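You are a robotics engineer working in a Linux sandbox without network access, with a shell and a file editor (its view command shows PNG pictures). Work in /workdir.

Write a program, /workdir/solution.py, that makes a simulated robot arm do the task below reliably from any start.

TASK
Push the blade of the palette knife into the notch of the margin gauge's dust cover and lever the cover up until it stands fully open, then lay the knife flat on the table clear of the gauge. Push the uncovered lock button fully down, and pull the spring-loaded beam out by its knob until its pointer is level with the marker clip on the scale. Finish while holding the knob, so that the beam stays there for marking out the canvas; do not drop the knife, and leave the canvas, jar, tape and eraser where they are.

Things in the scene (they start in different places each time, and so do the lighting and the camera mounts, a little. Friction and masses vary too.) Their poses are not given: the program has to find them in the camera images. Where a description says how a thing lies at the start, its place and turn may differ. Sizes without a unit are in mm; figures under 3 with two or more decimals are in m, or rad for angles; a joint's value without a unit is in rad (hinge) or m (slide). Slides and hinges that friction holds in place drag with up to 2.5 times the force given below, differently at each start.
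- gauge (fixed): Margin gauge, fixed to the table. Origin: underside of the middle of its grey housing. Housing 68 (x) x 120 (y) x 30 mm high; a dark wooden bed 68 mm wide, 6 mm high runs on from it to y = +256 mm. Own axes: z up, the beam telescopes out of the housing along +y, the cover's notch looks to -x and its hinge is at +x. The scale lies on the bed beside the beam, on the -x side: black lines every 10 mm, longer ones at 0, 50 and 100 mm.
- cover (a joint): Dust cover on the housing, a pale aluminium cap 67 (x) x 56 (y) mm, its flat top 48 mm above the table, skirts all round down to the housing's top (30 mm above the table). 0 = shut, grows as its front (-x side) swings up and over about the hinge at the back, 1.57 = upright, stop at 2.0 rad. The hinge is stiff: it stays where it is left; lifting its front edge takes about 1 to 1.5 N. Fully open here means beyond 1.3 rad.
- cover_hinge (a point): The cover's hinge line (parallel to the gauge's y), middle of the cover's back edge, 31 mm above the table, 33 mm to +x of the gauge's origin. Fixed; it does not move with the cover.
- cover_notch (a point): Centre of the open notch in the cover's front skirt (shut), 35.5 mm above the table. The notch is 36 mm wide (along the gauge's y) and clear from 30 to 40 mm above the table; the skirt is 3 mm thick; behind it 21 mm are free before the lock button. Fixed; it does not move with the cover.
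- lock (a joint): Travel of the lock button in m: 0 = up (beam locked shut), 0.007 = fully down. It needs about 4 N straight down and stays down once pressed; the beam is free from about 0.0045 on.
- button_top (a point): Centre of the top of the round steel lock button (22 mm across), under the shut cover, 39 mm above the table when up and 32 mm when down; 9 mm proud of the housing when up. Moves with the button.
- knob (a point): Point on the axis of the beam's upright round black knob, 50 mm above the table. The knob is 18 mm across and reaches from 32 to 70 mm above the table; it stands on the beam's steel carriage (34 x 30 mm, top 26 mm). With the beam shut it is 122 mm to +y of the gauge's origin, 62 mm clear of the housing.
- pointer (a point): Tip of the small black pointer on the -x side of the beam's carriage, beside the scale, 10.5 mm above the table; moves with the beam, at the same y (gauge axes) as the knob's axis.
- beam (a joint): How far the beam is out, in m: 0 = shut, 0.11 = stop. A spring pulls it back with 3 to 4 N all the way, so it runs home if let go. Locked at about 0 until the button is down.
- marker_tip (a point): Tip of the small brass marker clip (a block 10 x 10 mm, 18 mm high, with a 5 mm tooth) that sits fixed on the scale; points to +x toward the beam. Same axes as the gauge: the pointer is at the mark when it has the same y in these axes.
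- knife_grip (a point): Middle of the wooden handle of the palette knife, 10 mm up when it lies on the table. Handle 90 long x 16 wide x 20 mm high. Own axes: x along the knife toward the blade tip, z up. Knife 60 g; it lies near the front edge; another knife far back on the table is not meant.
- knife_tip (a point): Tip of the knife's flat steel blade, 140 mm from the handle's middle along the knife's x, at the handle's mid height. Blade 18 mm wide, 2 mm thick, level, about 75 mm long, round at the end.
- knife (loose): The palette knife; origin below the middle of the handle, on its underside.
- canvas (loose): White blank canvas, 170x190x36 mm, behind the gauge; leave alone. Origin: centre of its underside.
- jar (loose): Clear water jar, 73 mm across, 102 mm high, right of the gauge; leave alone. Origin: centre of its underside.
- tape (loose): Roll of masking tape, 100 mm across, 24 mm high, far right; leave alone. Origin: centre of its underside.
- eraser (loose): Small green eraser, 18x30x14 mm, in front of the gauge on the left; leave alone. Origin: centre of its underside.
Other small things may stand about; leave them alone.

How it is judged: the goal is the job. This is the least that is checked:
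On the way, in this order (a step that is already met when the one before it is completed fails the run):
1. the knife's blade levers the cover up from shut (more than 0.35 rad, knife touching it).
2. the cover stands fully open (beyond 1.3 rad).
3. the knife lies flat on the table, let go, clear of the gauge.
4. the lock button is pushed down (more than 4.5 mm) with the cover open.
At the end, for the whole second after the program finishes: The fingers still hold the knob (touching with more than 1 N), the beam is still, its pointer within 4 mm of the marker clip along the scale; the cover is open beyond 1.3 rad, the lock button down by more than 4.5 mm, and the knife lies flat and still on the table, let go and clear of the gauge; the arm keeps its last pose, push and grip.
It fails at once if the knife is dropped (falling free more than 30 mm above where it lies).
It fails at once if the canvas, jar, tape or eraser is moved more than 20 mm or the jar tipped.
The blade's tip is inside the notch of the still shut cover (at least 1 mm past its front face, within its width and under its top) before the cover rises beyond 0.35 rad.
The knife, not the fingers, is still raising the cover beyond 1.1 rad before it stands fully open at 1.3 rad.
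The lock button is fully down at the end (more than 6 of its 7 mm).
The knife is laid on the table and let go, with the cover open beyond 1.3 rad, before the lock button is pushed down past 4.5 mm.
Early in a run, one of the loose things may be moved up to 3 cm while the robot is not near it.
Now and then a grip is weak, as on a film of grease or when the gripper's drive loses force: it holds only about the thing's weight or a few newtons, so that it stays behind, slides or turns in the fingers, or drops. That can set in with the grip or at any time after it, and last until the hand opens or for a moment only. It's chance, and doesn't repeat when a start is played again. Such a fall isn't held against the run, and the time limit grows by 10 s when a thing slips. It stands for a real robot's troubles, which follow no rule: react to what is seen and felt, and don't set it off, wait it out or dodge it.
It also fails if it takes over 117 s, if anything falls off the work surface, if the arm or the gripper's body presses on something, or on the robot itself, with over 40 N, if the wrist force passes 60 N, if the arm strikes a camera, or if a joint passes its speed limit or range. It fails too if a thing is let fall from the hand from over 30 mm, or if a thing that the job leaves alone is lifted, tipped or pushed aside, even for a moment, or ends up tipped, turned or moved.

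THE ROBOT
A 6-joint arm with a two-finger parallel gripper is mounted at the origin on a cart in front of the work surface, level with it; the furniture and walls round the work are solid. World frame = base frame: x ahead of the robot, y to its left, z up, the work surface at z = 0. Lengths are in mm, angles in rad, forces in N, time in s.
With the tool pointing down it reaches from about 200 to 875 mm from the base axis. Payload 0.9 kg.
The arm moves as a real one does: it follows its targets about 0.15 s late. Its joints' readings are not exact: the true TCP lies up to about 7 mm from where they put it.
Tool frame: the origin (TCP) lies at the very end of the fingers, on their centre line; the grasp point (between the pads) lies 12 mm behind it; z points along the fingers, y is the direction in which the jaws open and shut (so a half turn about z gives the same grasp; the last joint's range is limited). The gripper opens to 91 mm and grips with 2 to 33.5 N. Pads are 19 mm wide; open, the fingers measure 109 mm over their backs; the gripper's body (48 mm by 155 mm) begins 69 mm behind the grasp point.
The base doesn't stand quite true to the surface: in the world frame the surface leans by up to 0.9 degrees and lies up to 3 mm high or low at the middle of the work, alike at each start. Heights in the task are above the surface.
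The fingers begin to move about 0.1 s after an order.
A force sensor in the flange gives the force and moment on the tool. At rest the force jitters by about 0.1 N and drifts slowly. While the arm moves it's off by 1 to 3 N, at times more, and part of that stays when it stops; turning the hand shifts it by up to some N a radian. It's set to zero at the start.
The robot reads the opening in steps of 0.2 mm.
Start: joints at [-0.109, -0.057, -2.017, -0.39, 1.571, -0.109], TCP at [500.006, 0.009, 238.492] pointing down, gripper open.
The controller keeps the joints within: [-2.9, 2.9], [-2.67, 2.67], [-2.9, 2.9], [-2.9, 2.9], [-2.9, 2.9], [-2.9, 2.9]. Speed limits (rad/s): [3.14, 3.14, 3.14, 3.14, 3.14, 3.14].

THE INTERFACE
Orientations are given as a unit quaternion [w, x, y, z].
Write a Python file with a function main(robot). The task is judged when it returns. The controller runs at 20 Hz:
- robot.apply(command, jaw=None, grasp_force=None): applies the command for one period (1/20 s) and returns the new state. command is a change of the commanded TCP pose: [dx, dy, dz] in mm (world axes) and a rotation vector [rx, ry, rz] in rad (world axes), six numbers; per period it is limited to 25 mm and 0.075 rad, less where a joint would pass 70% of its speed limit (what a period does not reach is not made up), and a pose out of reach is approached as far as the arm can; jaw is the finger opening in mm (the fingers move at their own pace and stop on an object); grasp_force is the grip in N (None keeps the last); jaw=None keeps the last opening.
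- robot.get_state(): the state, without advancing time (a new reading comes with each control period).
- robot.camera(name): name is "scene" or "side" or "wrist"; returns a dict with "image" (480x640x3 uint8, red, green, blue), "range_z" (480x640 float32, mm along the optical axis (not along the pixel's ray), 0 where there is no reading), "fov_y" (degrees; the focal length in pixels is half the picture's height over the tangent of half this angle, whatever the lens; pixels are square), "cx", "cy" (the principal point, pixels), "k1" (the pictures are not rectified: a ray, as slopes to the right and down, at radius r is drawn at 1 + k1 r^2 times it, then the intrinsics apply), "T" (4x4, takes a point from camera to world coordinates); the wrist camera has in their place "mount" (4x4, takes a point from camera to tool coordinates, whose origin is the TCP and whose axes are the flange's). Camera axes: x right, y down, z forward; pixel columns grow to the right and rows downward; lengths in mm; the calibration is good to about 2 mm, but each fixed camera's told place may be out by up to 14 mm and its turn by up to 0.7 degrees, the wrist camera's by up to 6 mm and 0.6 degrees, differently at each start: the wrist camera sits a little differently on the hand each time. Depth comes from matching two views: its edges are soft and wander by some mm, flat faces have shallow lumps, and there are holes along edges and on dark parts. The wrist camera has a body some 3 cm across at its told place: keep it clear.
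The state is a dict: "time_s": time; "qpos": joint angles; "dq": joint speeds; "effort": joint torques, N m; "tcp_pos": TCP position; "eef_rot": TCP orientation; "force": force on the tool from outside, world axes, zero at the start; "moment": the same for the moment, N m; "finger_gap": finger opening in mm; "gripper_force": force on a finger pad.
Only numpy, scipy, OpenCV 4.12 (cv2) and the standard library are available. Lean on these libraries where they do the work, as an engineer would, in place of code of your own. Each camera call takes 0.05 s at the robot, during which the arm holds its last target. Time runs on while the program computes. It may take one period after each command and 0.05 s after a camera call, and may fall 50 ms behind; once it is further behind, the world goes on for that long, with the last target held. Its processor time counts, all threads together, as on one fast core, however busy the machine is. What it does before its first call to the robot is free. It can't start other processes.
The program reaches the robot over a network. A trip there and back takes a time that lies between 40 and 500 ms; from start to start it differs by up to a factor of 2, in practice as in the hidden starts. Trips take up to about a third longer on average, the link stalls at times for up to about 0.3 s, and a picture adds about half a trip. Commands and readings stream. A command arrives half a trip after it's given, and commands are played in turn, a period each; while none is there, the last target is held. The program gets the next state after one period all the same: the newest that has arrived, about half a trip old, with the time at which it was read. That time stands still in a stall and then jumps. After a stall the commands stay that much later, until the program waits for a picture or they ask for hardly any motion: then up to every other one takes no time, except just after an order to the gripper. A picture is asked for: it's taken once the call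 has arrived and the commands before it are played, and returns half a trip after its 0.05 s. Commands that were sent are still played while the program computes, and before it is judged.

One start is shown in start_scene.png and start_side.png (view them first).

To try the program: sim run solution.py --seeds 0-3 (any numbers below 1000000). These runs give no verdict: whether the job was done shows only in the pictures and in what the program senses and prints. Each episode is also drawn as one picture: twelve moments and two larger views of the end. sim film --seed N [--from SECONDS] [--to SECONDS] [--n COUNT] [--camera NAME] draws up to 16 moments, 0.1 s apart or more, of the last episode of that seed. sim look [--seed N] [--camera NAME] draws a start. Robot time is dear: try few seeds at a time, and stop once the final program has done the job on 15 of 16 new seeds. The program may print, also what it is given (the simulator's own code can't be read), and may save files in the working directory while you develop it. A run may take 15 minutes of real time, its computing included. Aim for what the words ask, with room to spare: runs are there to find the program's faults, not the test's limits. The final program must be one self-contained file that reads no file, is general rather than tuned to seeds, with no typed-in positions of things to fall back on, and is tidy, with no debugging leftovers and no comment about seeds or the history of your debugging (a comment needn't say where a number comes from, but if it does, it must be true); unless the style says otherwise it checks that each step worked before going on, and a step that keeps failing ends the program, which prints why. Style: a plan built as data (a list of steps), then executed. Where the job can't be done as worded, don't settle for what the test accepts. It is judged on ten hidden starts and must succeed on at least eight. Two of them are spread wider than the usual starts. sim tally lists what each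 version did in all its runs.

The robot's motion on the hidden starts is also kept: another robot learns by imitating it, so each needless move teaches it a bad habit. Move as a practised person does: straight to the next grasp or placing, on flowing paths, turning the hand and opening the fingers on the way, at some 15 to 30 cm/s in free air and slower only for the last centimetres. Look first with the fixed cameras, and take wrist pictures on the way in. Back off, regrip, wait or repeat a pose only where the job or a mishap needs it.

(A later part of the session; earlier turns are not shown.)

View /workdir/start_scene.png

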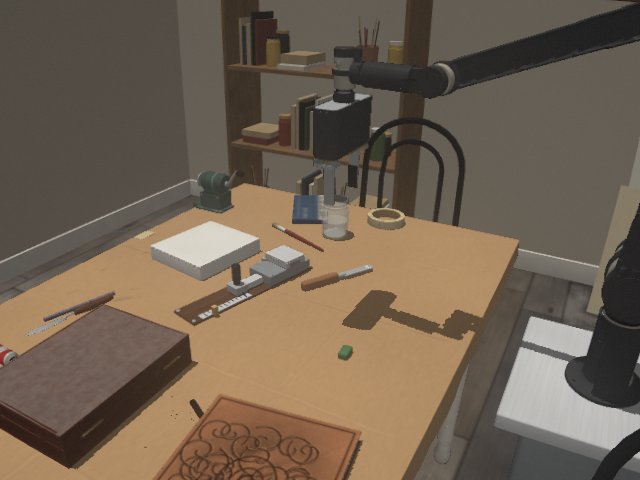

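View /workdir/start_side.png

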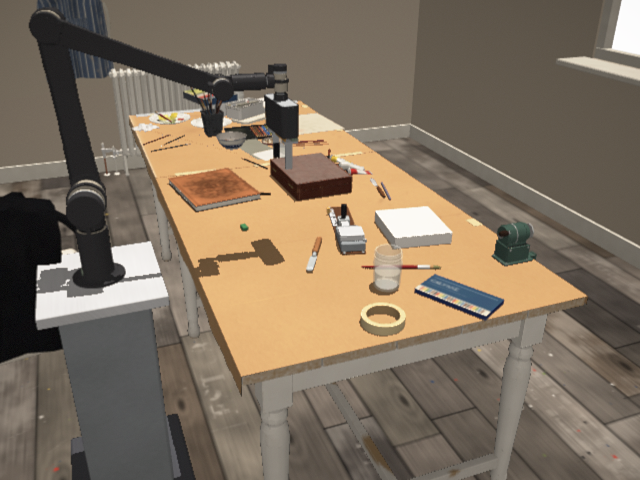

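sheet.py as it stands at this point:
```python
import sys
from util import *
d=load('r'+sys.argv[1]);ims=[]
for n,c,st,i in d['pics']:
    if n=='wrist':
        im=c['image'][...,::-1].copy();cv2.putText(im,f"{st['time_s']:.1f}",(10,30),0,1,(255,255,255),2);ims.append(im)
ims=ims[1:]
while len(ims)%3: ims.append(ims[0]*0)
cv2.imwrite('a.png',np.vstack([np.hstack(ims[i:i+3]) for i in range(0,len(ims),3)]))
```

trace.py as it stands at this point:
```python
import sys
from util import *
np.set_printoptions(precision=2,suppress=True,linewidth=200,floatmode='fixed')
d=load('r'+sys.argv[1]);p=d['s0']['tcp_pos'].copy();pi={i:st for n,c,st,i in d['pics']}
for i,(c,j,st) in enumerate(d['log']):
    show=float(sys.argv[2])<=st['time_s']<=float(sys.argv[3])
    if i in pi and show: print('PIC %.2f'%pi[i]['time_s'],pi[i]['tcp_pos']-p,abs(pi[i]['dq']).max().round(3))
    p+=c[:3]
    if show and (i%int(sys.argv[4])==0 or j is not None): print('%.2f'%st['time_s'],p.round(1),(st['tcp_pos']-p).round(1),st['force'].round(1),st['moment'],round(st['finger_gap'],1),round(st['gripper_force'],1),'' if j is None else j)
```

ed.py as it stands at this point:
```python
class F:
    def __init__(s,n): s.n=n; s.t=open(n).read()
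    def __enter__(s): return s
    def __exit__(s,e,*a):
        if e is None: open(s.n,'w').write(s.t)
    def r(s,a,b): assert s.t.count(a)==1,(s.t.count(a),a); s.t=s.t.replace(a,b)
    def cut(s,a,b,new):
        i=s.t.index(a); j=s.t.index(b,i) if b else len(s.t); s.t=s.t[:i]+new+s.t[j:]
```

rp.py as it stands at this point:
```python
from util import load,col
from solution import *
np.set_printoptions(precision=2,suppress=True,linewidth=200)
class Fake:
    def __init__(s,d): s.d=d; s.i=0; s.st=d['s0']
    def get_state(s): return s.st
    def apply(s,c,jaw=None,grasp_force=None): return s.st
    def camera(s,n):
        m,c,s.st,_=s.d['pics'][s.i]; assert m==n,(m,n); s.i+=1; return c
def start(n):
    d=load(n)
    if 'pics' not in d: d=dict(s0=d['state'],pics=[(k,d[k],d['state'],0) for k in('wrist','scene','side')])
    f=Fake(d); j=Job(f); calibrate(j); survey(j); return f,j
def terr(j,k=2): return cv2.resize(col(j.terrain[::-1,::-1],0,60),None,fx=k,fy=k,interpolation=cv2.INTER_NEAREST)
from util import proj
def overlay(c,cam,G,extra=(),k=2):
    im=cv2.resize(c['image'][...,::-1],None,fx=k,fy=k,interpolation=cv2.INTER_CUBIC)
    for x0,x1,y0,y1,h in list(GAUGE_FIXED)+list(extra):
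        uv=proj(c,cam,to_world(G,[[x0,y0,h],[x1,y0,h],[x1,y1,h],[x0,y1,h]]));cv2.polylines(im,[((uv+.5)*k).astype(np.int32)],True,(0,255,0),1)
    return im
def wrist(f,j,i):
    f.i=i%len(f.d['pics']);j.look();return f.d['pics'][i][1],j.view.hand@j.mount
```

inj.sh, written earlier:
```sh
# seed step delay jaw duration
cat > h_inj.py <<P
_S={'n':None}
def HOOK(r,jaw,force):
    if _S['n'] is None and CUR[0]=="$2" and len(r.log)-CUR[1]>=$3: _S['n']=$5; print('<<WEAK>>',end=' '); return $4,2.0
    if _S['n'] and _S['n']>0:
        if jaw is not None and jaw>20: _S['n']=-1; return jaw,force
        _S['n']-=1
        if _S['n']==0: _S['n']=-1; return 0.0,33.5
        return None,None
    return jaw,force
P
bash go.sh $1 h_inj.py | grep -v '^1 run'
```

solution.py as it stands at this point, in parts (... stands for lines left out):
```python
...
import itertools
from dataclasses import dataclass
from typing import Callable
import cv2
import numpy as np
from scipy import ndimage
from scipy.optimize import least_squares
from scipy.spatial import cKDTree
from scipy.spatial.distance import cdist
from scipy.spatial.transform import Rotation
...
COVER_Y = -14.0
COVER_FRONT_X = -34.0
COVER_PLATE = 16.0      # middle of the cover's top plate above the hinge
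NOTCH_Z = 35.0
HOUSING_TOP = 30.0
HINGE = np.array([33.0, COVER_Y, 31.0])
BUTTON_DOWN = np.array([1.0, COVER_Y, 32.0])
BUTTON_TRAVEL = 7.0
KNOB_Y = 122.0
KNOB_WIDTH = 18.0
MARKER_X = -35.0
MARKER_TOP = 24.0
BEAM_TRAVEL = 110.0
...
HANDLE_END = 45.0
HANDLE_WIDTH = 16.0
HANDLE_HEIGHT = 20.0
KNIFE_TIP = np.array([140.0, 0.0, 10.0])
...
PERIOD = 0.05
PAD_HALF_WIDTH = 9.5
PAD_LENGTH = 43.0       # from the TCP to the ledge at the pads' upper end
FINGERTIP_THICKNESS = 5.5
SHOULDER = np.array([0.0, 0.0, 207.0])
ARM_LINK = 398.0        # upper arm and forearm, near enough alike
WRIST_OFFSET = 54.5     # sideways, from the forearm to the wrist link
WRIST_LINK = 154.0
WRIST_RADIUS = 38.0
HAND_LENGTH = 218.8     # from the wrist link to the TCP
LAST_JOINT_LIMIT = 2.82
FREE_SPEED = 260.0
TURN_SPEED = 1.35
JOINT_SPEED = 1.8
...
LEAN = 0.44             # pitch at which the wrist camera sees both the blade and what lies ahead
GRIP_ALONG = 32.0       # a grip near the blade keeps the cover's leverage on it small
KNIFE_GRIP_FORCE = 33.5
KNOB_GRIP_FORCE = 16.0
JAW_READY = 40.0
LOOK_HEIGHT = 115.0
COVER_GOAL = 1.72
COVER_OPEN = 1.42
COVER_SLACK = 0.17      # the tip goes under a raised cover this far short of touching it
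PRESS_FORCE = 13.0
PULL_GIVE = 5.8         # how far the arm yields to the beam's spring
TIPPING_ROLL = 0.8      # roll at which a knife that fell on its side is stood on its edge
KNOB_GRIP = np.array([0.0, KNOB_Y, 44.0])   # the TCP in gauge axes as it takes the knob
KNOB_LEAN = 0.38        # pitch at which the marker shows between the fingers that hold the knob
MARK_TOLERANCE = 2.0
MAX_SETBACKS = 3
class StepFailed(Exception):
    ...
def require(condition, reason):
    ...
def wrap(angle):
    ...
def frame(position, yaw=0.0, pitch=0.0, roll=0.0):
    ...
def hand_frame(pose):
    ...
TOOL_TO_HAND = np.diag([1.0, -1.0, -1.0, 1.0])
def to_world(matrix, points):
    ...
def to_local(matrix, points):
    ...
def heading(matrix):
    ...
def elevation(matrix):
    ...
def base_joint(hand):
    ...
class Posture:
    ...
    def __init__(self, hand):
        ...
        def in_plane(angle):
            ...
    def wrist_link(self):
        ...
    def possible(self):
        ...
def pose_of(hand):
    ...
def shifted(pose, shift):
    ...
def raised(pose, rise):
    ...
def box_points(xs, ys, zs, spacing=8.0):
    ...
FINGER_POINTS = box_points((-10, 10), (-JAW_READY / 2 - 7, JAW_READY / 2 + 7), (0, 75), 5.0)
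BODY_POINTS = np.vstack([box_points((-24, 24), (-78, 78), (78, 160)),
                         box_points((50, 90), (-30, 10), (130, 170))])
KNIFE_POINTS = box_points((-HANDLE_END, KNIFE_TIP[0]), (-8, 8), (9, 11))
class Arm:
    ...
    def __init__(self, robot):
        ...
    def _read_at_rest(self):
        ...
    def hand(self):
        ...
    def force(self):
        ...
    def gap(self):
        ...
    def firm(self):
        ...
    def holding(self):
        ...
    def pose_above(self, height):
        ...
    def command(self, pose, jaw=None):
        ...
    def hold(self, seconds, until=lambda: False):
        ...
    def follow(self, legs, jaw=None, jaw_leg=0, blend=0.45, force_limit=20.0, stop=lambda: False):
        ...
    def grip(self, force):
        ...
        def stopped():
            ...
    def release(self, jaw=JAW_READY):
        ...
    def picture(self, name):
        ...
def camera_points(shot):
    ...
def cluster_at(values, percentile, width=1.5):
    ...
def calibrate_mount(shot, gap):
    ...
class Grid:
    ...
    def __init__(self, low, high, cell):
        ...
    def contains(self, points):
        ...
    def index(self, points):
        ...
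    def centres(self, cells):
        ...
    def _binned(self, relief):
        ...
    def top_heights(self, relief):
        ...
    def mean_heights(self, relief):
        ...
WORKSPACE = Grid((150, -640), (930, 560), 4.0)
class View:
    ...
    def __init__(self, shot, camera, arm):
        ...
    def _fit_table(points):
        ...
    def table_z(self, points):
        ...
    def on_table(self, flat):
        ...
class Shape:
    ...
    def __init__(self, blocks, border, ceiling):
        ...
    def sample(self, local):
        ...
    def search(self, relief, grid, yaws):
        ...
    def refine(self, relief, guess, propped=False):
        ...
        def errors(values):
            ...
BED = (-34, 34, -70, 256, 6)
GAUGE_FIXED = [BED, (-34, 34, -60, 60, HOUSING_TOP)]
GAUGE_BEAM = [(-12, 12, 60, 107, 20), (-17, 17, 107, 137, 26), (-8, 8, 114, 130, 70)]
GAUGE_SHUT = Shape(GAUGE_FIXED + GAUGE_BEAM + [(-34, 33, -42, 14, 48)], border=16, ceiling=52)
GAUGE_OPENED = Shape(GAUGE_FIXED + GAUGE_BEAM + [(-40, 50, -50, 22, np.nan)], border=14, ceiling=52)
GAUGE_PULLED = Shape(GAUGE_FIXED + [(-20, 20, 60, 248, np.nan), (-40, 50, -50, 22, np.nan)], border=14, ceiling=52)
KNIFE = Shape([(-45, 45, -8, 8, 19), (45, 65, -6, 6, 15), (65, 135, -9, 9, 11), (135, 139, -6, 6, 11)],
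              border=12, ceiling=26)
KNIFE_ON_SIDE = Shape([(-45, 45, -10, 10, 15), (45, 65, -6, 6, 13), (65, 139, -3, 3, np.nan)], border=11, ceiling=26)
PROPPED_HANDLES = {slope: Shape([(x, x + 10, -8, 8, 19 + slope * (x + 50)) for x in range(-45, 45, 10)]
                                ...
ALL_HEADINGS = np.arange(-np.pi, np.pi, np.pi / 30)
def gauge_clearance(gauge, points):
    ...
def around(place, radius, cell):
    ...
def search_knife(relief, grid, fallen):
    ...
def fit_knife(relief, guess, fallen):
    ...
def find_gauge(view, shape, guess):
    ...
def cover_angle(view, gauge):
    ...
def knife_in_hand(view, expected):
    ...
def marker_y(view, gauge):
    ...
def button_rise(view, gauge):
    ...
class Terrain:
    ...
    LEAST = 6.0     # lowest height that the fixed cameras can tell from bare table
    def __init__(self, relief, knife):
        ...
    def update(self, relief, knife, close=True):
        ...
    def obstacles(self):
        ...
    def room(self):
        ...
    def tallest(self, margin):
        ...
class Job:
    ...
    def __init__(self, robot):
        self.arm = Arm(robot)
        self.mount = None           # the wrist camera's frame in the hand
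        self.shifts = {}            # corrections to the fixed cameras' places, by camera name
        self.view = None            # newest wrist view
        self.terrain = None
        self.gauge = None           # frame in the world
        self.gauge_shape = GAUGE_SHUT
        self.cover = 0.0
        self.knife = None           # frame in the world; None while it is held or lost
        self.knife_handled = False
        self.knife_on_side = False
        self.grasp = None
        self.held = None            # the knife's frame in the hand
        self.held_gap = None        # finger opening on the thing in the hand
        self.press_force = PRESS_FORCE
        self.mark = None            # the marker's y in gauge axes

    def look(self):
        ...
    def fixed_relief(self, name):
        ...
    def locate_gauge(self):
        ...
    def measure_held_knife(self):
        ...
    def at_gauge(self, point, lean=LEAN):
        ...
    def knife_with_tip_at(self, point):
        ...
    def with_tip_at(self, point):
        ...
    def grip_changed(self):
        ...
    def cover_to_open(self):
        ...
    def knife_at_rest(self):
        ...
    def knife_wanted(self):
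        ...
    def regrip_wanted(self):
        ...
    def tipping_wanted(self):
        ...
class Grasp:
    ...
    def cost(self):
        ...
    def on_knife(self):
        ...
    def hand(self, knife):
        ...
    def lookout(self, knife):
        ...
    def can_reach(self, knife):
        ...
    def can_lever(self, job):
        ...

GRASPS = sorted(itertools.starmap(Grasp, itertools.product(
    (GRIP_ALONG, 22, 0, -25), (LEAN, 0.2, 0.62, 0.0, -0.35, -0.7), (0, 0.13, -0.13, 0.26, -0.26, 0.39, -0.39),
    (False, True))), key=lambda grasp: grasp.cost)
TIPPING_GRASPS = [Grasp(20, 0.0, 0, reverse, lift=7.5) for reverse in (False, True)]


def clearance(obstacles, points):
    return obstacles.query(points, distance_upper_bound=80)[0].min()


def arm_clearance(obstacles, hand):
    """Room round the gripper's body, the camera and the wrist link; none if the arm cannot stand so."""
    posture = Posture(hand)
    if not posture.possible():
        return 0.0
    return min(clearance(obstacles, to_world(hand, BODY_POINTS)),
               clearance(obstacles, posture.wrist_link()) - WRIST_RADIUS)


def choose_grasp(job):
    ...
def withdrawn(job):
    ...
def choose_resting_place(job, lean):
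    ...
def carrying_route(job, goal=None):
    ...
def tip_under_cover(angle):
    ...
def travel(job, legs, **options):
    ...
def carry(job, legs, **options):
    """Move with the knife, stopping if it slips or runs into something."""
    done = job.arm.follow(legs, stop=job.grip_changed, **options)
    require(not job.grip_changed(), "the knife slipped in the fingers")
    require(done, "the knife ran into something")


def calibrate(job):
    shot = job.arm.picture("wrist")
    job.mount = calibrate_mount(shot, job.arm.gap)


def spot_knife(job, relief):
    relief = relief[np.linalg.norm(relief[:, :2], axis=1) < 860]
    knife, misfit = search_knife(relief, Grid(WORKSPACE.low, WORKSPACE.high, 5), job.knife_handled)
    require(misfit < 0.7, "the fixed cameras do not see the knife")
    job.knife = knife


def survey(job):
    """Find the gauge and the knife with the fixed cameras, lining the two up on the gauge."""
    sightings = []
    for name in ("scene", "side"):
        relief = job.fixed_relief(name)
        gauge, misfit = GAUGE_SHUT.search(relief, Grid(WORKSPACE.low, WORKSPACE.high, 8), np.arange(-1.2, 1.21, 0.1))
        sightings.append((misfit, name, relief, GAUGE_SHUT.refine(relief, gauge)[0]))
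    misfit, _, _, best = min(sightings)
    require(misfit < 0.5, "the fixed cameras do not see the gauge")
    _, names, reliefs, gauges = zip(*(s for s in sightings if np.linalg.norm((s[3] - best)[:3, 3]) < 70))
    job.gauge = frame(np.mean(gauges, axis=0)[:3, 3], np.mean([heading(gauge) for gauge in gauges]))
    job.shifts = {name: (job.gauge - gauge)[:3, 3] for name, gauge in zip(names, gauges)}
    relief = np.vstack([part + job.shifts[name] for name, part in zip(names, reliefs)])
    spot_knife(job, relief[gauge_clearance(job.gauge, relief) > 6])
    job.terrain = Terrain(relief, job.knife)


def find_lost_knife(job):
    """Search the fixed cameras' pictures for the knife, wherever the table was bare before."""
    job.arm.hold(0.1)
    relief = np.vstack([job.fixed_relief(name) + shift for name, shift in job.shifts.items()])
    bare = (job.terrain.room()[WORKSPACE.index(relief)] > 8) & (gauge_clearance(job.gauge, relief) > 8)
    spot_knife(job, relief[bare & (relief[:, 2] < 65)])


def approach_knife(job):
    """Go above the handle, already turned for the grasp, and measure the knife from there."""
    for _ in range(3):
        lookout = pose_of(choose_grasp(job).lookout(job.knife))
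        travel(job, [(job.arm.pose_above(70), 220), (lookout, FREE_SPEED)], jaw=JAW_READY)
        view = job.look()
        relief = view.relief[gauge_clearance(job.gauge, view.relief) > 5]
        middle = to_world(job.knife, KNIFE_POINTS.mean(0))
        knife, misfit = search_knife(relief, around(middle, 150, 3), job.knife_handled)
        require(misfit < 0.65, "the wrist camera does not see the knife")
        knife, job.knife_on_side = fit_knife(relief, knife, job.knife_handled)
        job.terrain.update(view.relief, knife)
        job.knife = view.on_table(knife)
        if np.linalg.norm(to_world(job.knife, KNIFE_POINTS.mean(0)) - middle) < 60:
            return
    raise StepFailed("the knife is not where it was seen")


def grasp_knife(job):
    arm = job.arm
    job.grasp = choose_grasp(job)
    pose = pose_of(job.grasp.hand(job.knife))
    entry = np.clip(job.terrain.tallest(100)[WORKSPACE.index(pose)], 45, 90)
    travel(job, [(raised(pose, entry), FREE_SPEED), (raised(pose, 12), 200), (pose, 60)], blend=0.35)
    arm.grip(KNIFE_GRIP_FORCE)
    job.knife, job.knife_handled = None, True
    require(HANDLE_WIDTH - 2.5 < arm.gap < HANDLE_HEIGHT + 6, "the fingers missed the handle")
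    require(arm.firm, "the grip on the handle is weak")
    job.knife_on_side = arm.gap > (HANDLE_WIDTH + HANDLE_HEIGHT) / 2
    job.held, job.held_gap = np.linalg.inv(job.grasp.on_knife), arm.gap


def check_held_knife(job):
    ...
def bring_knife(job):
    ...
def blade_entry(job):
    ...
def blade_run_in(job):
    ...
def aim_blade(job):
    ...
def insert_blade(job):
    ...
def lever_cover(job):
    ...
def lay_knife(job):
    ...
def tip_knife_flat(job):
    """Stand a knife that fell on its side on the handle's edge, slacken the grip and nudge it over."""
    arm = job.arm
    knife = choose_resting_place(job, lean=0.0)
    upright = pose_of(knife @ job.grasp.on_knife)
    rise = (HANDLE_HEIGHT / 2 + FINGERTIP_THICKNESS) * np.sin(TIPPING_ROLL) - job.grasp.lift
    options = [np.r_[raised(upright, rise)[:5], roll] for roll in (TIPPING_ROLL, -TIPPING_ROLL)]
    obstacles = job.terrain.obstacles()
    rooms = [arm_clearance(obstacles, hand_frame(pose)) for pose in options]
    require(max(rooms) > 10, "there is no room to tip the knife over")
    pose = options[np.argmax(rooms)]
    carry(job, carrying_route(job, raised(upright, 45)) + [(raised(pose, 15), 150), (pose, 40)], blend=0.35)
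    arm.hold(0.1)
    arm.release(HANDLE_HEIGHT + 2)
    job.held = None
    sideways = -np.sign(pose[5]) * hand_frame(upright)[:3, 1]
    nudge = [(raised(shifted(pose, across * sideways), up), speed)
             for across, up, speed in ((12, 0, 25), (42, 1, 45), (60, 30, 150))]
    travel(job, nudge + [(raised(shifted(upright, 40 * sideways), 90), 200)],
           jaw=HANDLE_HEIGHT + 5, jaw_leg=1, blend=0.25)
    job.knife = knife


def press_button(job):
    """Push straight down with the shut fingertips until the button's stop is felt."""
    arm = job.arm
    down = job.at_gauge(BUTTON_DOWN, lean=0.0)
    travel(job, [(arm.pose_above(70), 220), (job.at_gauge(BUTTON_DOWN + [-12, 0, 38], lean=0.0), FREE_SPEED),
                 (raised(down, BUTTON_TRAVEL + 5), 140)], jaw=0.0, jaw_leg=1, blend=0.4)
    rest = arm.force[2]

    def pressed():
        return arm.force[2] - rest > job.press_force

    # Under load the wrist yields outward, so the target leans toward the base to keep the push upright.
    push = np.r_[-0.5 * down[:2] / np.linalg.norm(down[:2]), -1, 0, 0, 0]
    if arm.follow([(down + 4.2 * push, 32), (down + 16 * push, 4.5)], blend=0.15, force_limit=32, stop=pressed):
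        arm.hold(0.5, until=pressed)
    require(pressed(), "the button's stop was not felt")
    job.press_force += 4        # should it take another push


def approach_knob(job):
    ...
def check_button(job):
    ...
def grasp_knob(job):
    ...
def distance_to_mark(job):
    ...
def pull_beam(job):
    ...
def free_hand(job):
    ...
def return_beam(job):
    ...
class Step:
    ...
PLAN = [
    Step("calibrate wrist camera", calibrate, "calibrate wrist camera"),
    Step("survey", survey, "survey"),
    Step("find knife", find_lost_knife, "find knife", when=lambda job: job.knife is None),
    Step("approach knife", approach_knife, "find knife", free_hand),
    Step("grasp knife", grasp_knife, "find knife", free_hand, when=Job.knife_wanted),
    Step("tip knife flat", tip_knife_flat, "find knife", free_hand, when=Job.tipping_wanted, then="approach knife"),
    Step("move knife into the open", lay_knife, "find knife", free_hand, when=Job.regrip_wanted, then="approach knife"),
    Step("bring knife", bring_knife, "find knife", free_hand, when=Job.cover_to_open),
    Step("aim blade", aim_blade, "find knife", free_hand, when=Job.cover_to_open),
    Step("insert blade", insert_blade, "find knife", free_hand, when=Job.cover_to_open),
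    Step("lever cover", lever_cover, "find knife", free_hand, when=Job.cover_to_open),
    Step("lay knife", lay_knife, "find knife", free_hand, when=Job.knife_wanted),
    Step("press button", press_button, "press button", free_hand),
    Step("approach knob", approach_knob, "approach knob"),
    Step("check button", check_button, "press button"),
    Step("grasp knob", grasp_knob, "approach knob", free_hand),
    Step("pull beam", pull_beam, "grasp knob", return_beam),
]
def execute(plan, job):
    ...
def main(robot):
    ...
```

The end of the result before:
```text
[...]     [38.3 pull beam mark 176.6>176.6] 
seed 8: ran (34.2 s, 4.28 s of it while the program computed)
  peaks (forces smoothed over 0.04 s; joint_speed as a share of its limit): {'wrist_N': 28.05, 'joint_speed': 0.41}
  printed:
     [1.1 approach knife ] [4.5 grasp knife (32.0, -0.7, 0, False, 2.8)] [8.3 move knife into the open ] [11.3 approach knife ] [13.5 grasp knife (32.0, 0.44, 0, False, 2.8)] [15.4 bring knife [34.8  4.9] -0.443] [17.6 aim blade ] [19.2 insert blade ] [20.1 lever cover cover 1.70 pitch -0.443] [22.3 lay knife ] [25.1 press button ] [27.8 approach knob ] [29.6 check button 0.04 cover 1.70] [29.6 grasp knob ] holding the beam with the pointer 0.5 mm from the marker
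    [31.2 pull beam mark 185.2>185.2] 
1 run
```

```bash
cd /workdir; python3 sheet.py 9; python3 -c "
import cv2;cv2.imwrite('a.png',cv2.resize(cv2.imread('a.png')[480:],None,fx=.8,fy=.8))"; python3 trace.py 15 33.5 35.2 2; python3 sheet.py 6 >/dev/null 2>&1 & wait; cp a.png b.png; python3 sheet.py 9
```

View /workdir/a.png

View /workdir/b.png

```text
33.55 [533.70 -99.60  42.20] [-70.10  25.20  23.90] [-0.30 -0.20  1.40] [ 0.04  0.05 -0.00] 0.5 0.0 
33.63 [ 535.10 -100.00   38.90] [-51.20  18.80  26.80] [-0.10 -1.80  1.60] [0.01 0.01 0.00] 0.5 0.0 
33.74 [ 535.30 -100.10   38.60] [-28.10  10.60  25.10] [ 0.50 -0.90  2.60] [-0.00 -0.07  0.00] 0.5 0.0 
33.84 [ 535.10 -100.10   37.00] [-13.50   5.20  20.60] [ 0.10 -0.30 -0.30] [-0.00 -0.08  0.01] 0.5 0.0 
33.94 [ 534.70 -100.00   33.80] [-5.90  2.90 15.00] [ 0.60 -0.30  0.20] [ 0.01 -0.04 -0.01] 0.5 0.0 
34.03 [534.30 -99.90  30.60] [-2.20  2.20 12.40] [-0.40 -0.50  0.70] [ 0.03 -0.05 -0.01] 0.5 0.0 
34.15 [533.90 -99.80  27.40] [ 0.90  1.50 13.50] [-0.50 -0.60  0.70] [ 0.02 -0.04 -0.01] 0.5 0.0 
34.24 [533.50 -99.80  24.30] [ 2.30  1.10 16.20] [-1.20 -0.10  1.50] [ 0.01 -0.08  0.00] 0.5 0.0 
34.34 [533.10 -99.70  22.30] [ 3.20  0.80 16.40] [-0.10 -0.20  1.20] [ 0.01 -0.02 -0.01] 0.5 0.0 
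34.45 [532.90 -99.70  21.80] [ 3.80  0.60 14.80] [-6.40  0.80  8.80] [ 0.22  1.17 -0.02] 0.5 3.9 
34.55 [532.70 -99.60  21.40] [ 4.00  0.60 12.60] [-5.90  0.90  8.60] [ 0.24  1.05 -0.03] 0.5 3.9 
34.64 [532.50 -99.60  21.00] [ 4.20  0.50 10.50] [-5.50  1.10  9.30] [ 0.20  0.96 -0.02] 0.5 3.9 
34.73 [532.40 -99.60  21.00] [4.50 0.50 9.40] [-15.70   2.50  23.30] [ 0.52  3.01 -0.06] 0.5 11.5 
34.84 [532.40 -99.60  24.40] [4.50 0.50 6.00] [-18.10   3.00  26.70] [ 0.63  3.52 -0.07] 0.5 13.1 
34.94 [532.40 -99.60  35.40] [ 4.50  0.50 -5.00] [-18.60   3.50  28.00] [ 0.68  3.65 -0.07] 0.5 13.7 
35.04 [532.30 -98.40  53.30] [  4.60  -0.70 -22.90] [-19.30   3.50  28.50] [ 0.66  3.70 -0.06] 0.5 14.0 
35.14 [531.40 -91.20  70.90] [  5.50  -7.90 -40.50] [-19.10   3.40  28.60] [ 0.65  3.64 -0.07] 0.5 14.0 
35.17 [530.60 -84.00  77.70] [  6.30 -15.10 -47.40] [-19.10   3.60  28.30] [ 0.67  3.64 -0.08] 0.5 13.9 40.0
35.17 [529.50 -74.70  83.30] [  7.50 -24.40 -52.90] [-19.10   3.60  28.30] [ 0.67  3.64 -0.08] 0.5 13.9
```

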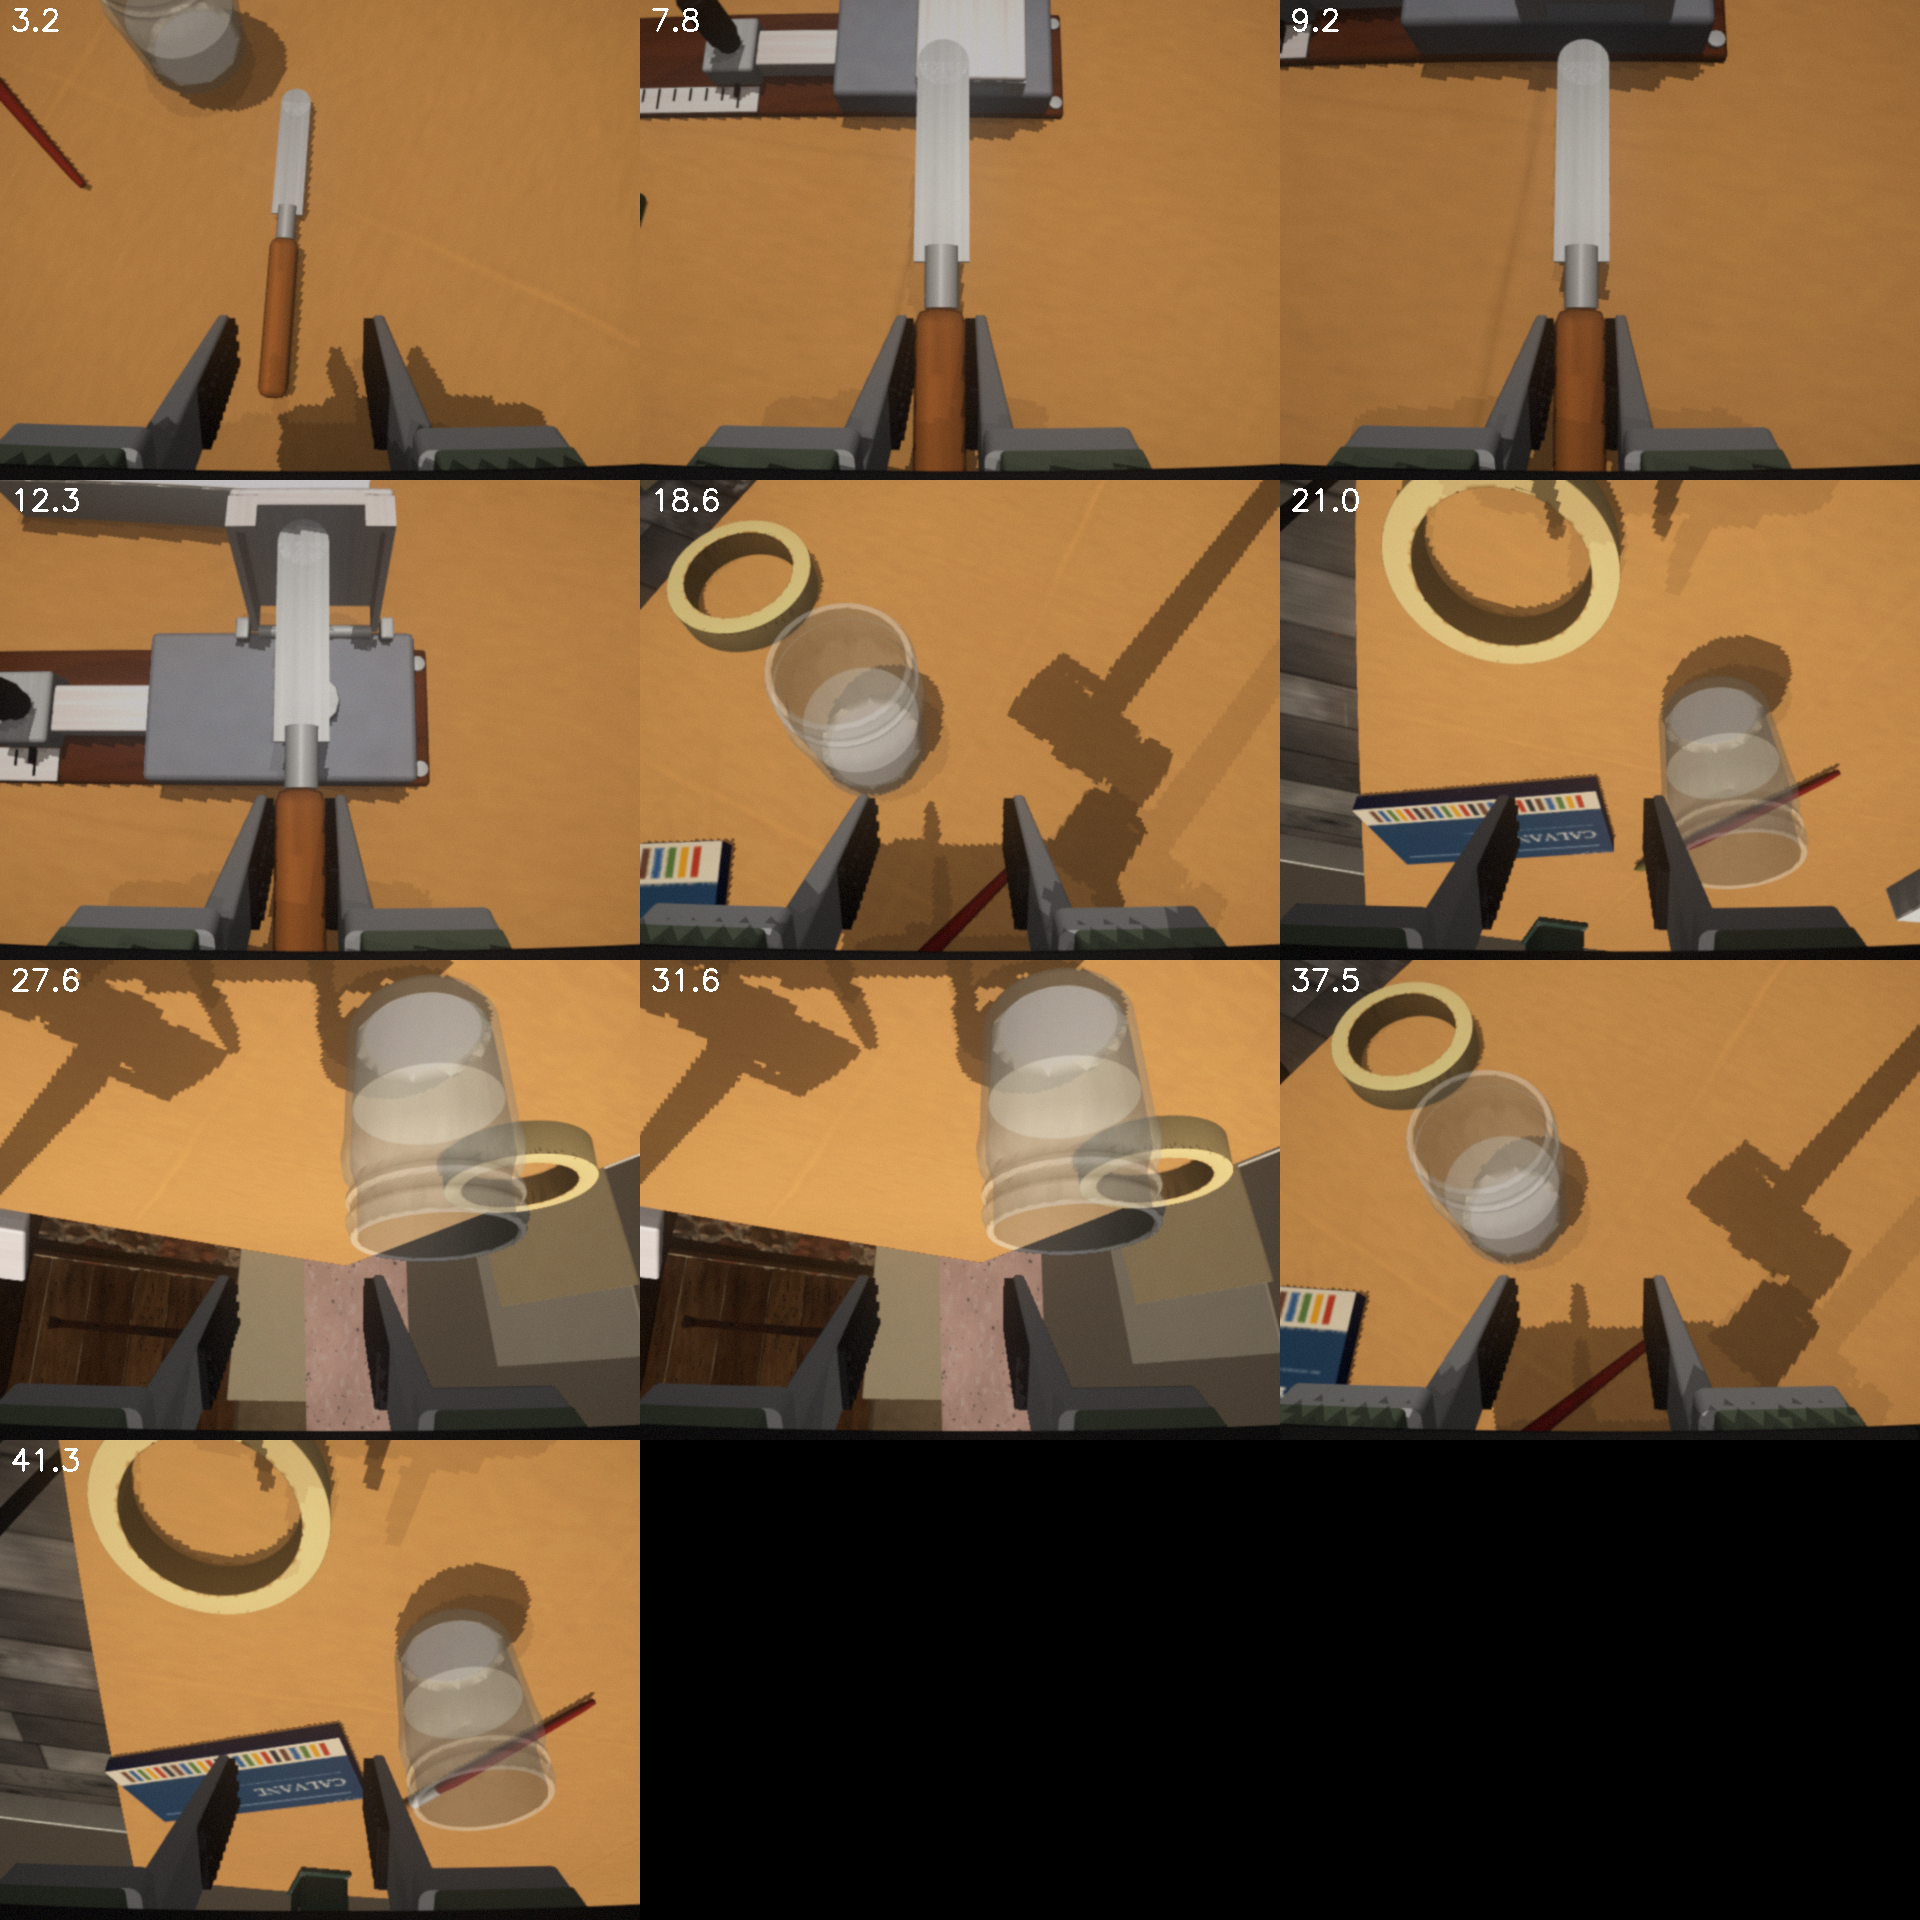

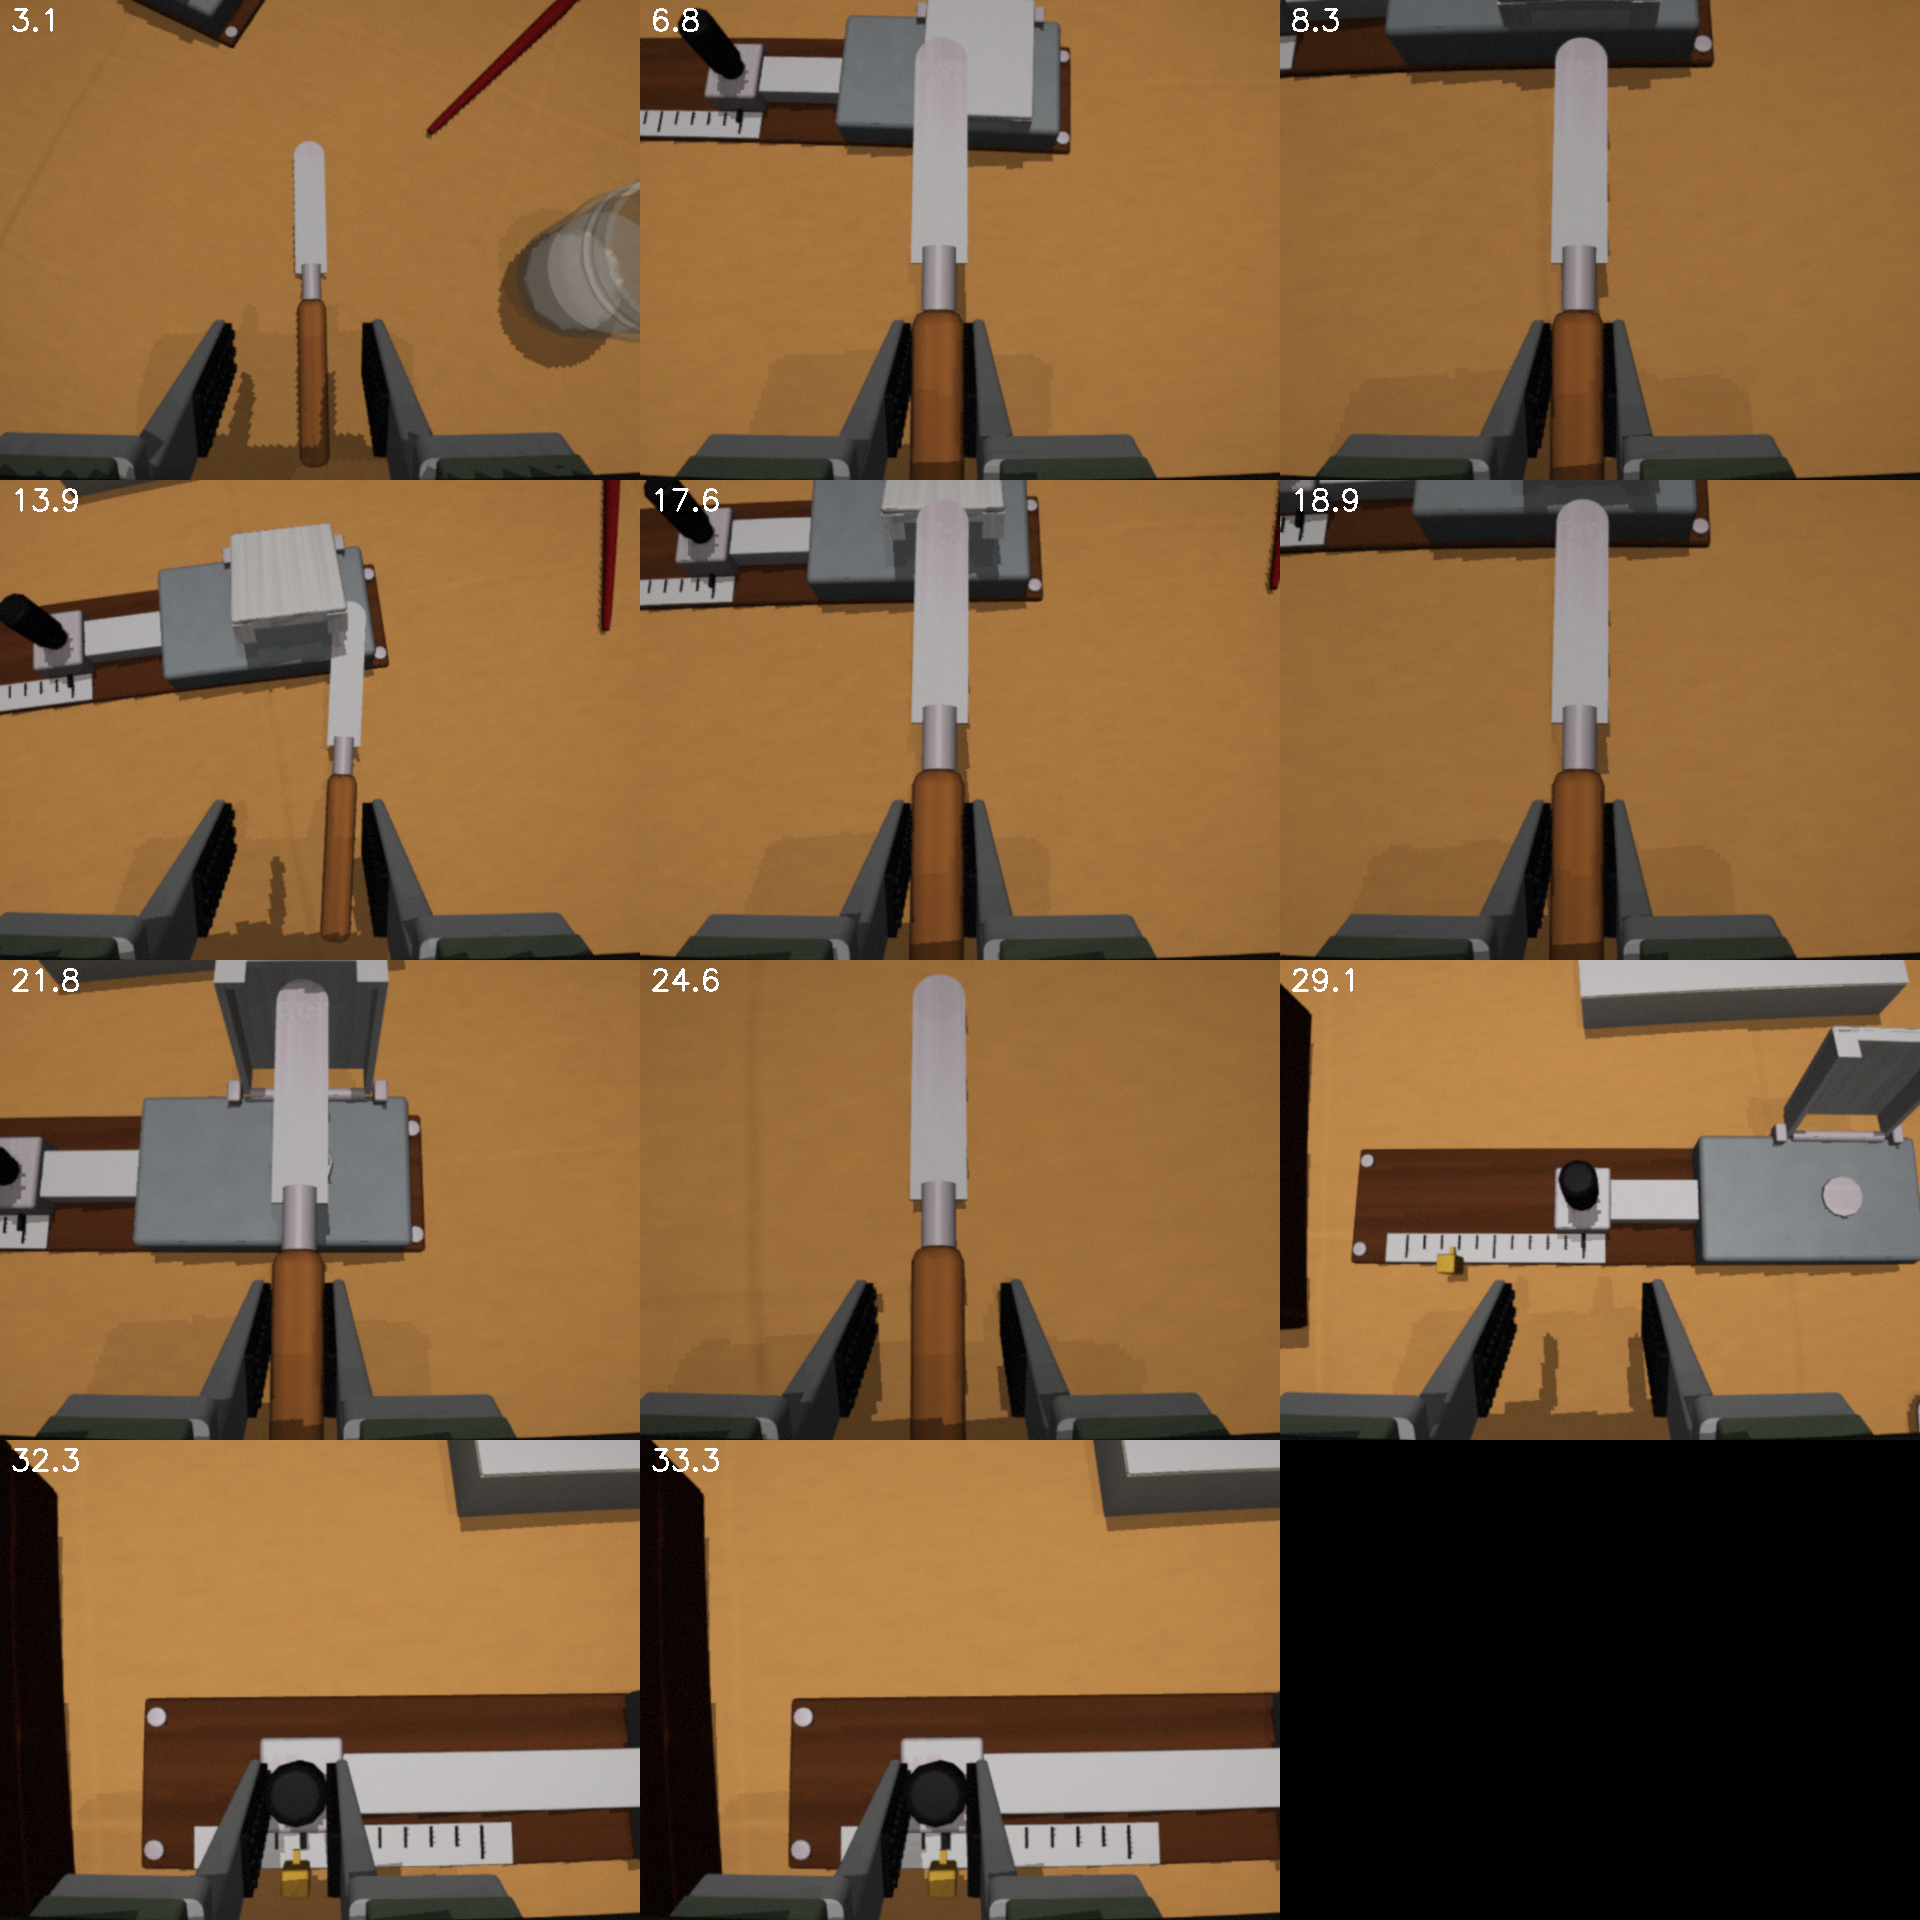

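```bash
cd /workdir; python3 - <<'E'
from ed import F
with F('p2.py') as f:
    f.cut("def find_lost_knife","def approach_knife",'''def find_lost_knife(job):
    """Search the fixed cameras' pictures for the knife near where it was lost, on table that was bare."""
    job.arm.hold(0.1)
    relief = np.vstack([job.fixed_relief(name) + shift for name, shift in job.shifts.items()])
    near = np.linalg.norm(relief[:, :2] - job.knife_last_at[:2], axis=1) < 240
    spot_knife(job, relief[near & (job.terrain.room()[WORKSPACE.index(relief)] > 8) & may_be_knife(job, relief)])


''')
    f.r("def spot_knife(job, relief):",'''def may_be_knife(job, relief):
    """Which points belong neither to the gauge nor to anything much taller than the knife."""
    apart = gauge_clearance(job.gauge, relief)
    tall = WORKSPACE.top_heights(relief[apart > 30]) > 70
    tall = ndimage.rank_filter(tall, -3, size=3)
    return (apart > 6) & ~ndimage.binary_dilation(tall, iterations=3)[WORKSPACE.index(relief)]


def spot_knife(job, relief):''')
    f.r("    job.knife = knife\n\n\ndef survey","    job.knife, job.knife_last_at = knife, knife[:3, 3]\n\n\ndef survey".replace(", job.knife_last_at = knife, knife[:3, 3]"," = knife"))
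    f.r("relief[gauge_clearance(job.gauge, relief) > 6])\n","relief[may_be_knife(job, relief)])\n    job.knife_last_at = job.knife[:3, 3]\n")
    f.r("view.relief[gauge_clearance(job.gauge, view.relief) > 5]","view.relief[may_be_knife(job, view.relief)]")
    f.r("        self.knife_handled = False\n","        self.knife_last_at = None   # where it was last seen or felt\n        self.knife_handled = False\n")
    f.r("    done = job.arm.follow(legs, stop=job.grip_changed, **options)\n","    done = job.arm.follow(legs, stop=job.grip_changed, **options)\n    job.knife_last_at = job.arm.hand[:3, 3]\n")
    f.r("    job.knife, job.knife_handled = None, True\n","    job.knife, job.knife_last_at, job.knife_handled = None, pose[:3], True\n")
    f.r('''def clearance(obstacles, points):
    return obstacles.query(points, distance_upper_bound=80)[0].min()
''','''def clearance(obstacles, points, radius=0.0, ample=20.0):
    """Least distance from balls at the points to any obstacle, counted up to `ample`."""
    return min(ample, obstacles.query(points, distance_upper_bound=radius + ample)[0].min() - radius)
''')
    f.r("posture.wrist_link()) - WRIST_RADIUS)","posture.wrist_link(), WRIST_RADIUS))")
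    f.r("down + 4.2 * push, 32","down + 3 * push, 32"); f.r("16 * push, 4.5","16 * push, 5.5"); f.r("np.r_[-0.5 * down","np.r_[-0.7 * down")
E
cat p1.py p2.py > solution.py; python3 - <<'E'
from rp import *
import solution,time
f,j=start('r9');P=f.d['pics'];wrist(f,j,4);j.locate_gauge();j.knife_handled=True
f.i=[i for i,p in enumerate(P) if p[0]=='scene'][1];i0=f.i;j.knife_last_at=P[f.i][2]['tcp_pos']
o=solution.search_knife
def s(r,g,fl):
    x=o(r,g,fl);print(to_local(j.gauge,x[0][:3,3]),heading(x[0])-heading(j.gauge),elevation(x[0]),x[1]);s.im=cv2.resize(col(g.mean_heights(r)[::-1,::-1],0,60),(900,600),interpolation=0);return x
solution.search_knife=s;find_lost_knife(j)
cv2.imwrite('a.png',np.hstack([s.im,cv2.resize(P[i0][1]['image'][200:350,200:400,::-1],(800,600))]))
solution.search_knife=o
for n in ['s%d'%k for k in range(16)]:
    f,j=start(n);t=time.process_time();g=choose_grasp(j);print(n,j.knife[:2,3].round(),round(np.degrees(heading(j.knife))),round(time.process_time()-t,2),end=' | ')
E
bash inj.sh 9 "lay knife" 2 19.0 8
```

View /workdir/a.png

```text
[-117.05  -30.96    7.08] 2.8765551747333538 0.11942892601833845 0.55338264
s0 [ 453. -229.] -150 0.11 | s1 [ 546. -102.] -120 0.13 | s2 [ 504. -173.] 60 0.11 | s3 [ 591. -285.] 144 0.14 | s4 [ 495. -184.] -126 0.11 | s5 [ 467. -231.] 30 0.11 | s6 [ 490. -192.] 24 0.1 | s7 [ 362. -186.] -96 0.09 | s8 [ 556. -307.] -120 0.39 | s9 [ 468. -180.] -66 0.1 | s10 [ 481. -132.] 48 0.13 | s11 [ 528. -242.] -78 0.16 | s12 [ 413. -252.] 18 0.11 | s13 [ 438. -147.] -78 0.1 | s14 [577. -63.] -108 0.11 | s15 [ 373. -200.] 66 0.11 | seed 9: ran (44.81 s, 5.42 s of it while the program computed)
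  peaks (forces smoothed over 0.04 s; joint_speed as a share of its limit): {'wrist_N': 2.11, 'joint_speed': 0.56}
  printed:
    [0.0 calibrate wrist camera ] [0.2 survey ] [1.0 approach knife ] [3.1 grasp knife (32.0, 0.44, 0, False, 2.8)] [5.1 bring knife [34.8  7.3] -0.438] [7.6 aim blade ] [9.1 insert blade ] [10.0 lever cover cover 1.68 pitch -0.439] <<WEAK>> [12.2 lay knife ] lay knife: the knife slipped in the fingers
    [14.1 find knife ] [14.9 approach knife ] approach knife: the wrist camera does not find the knife
    [22.9 find knife ] [23.7 approach knife ] approach knife: the wrist camera does not find the knife
    [31.8 find knife ] [32.5 approach knife ] approach knife: the wrist camera does not find the knife
    [40.8 find knife ] [41.6 approach knife ] approach knife: the wrist camera does not find the knife
    giving up: 'approach knife' keeps failing: the wrist camera does not find the knife
    
seed 9 drawn, picture: /workdir/pics/film_56_9.png
```

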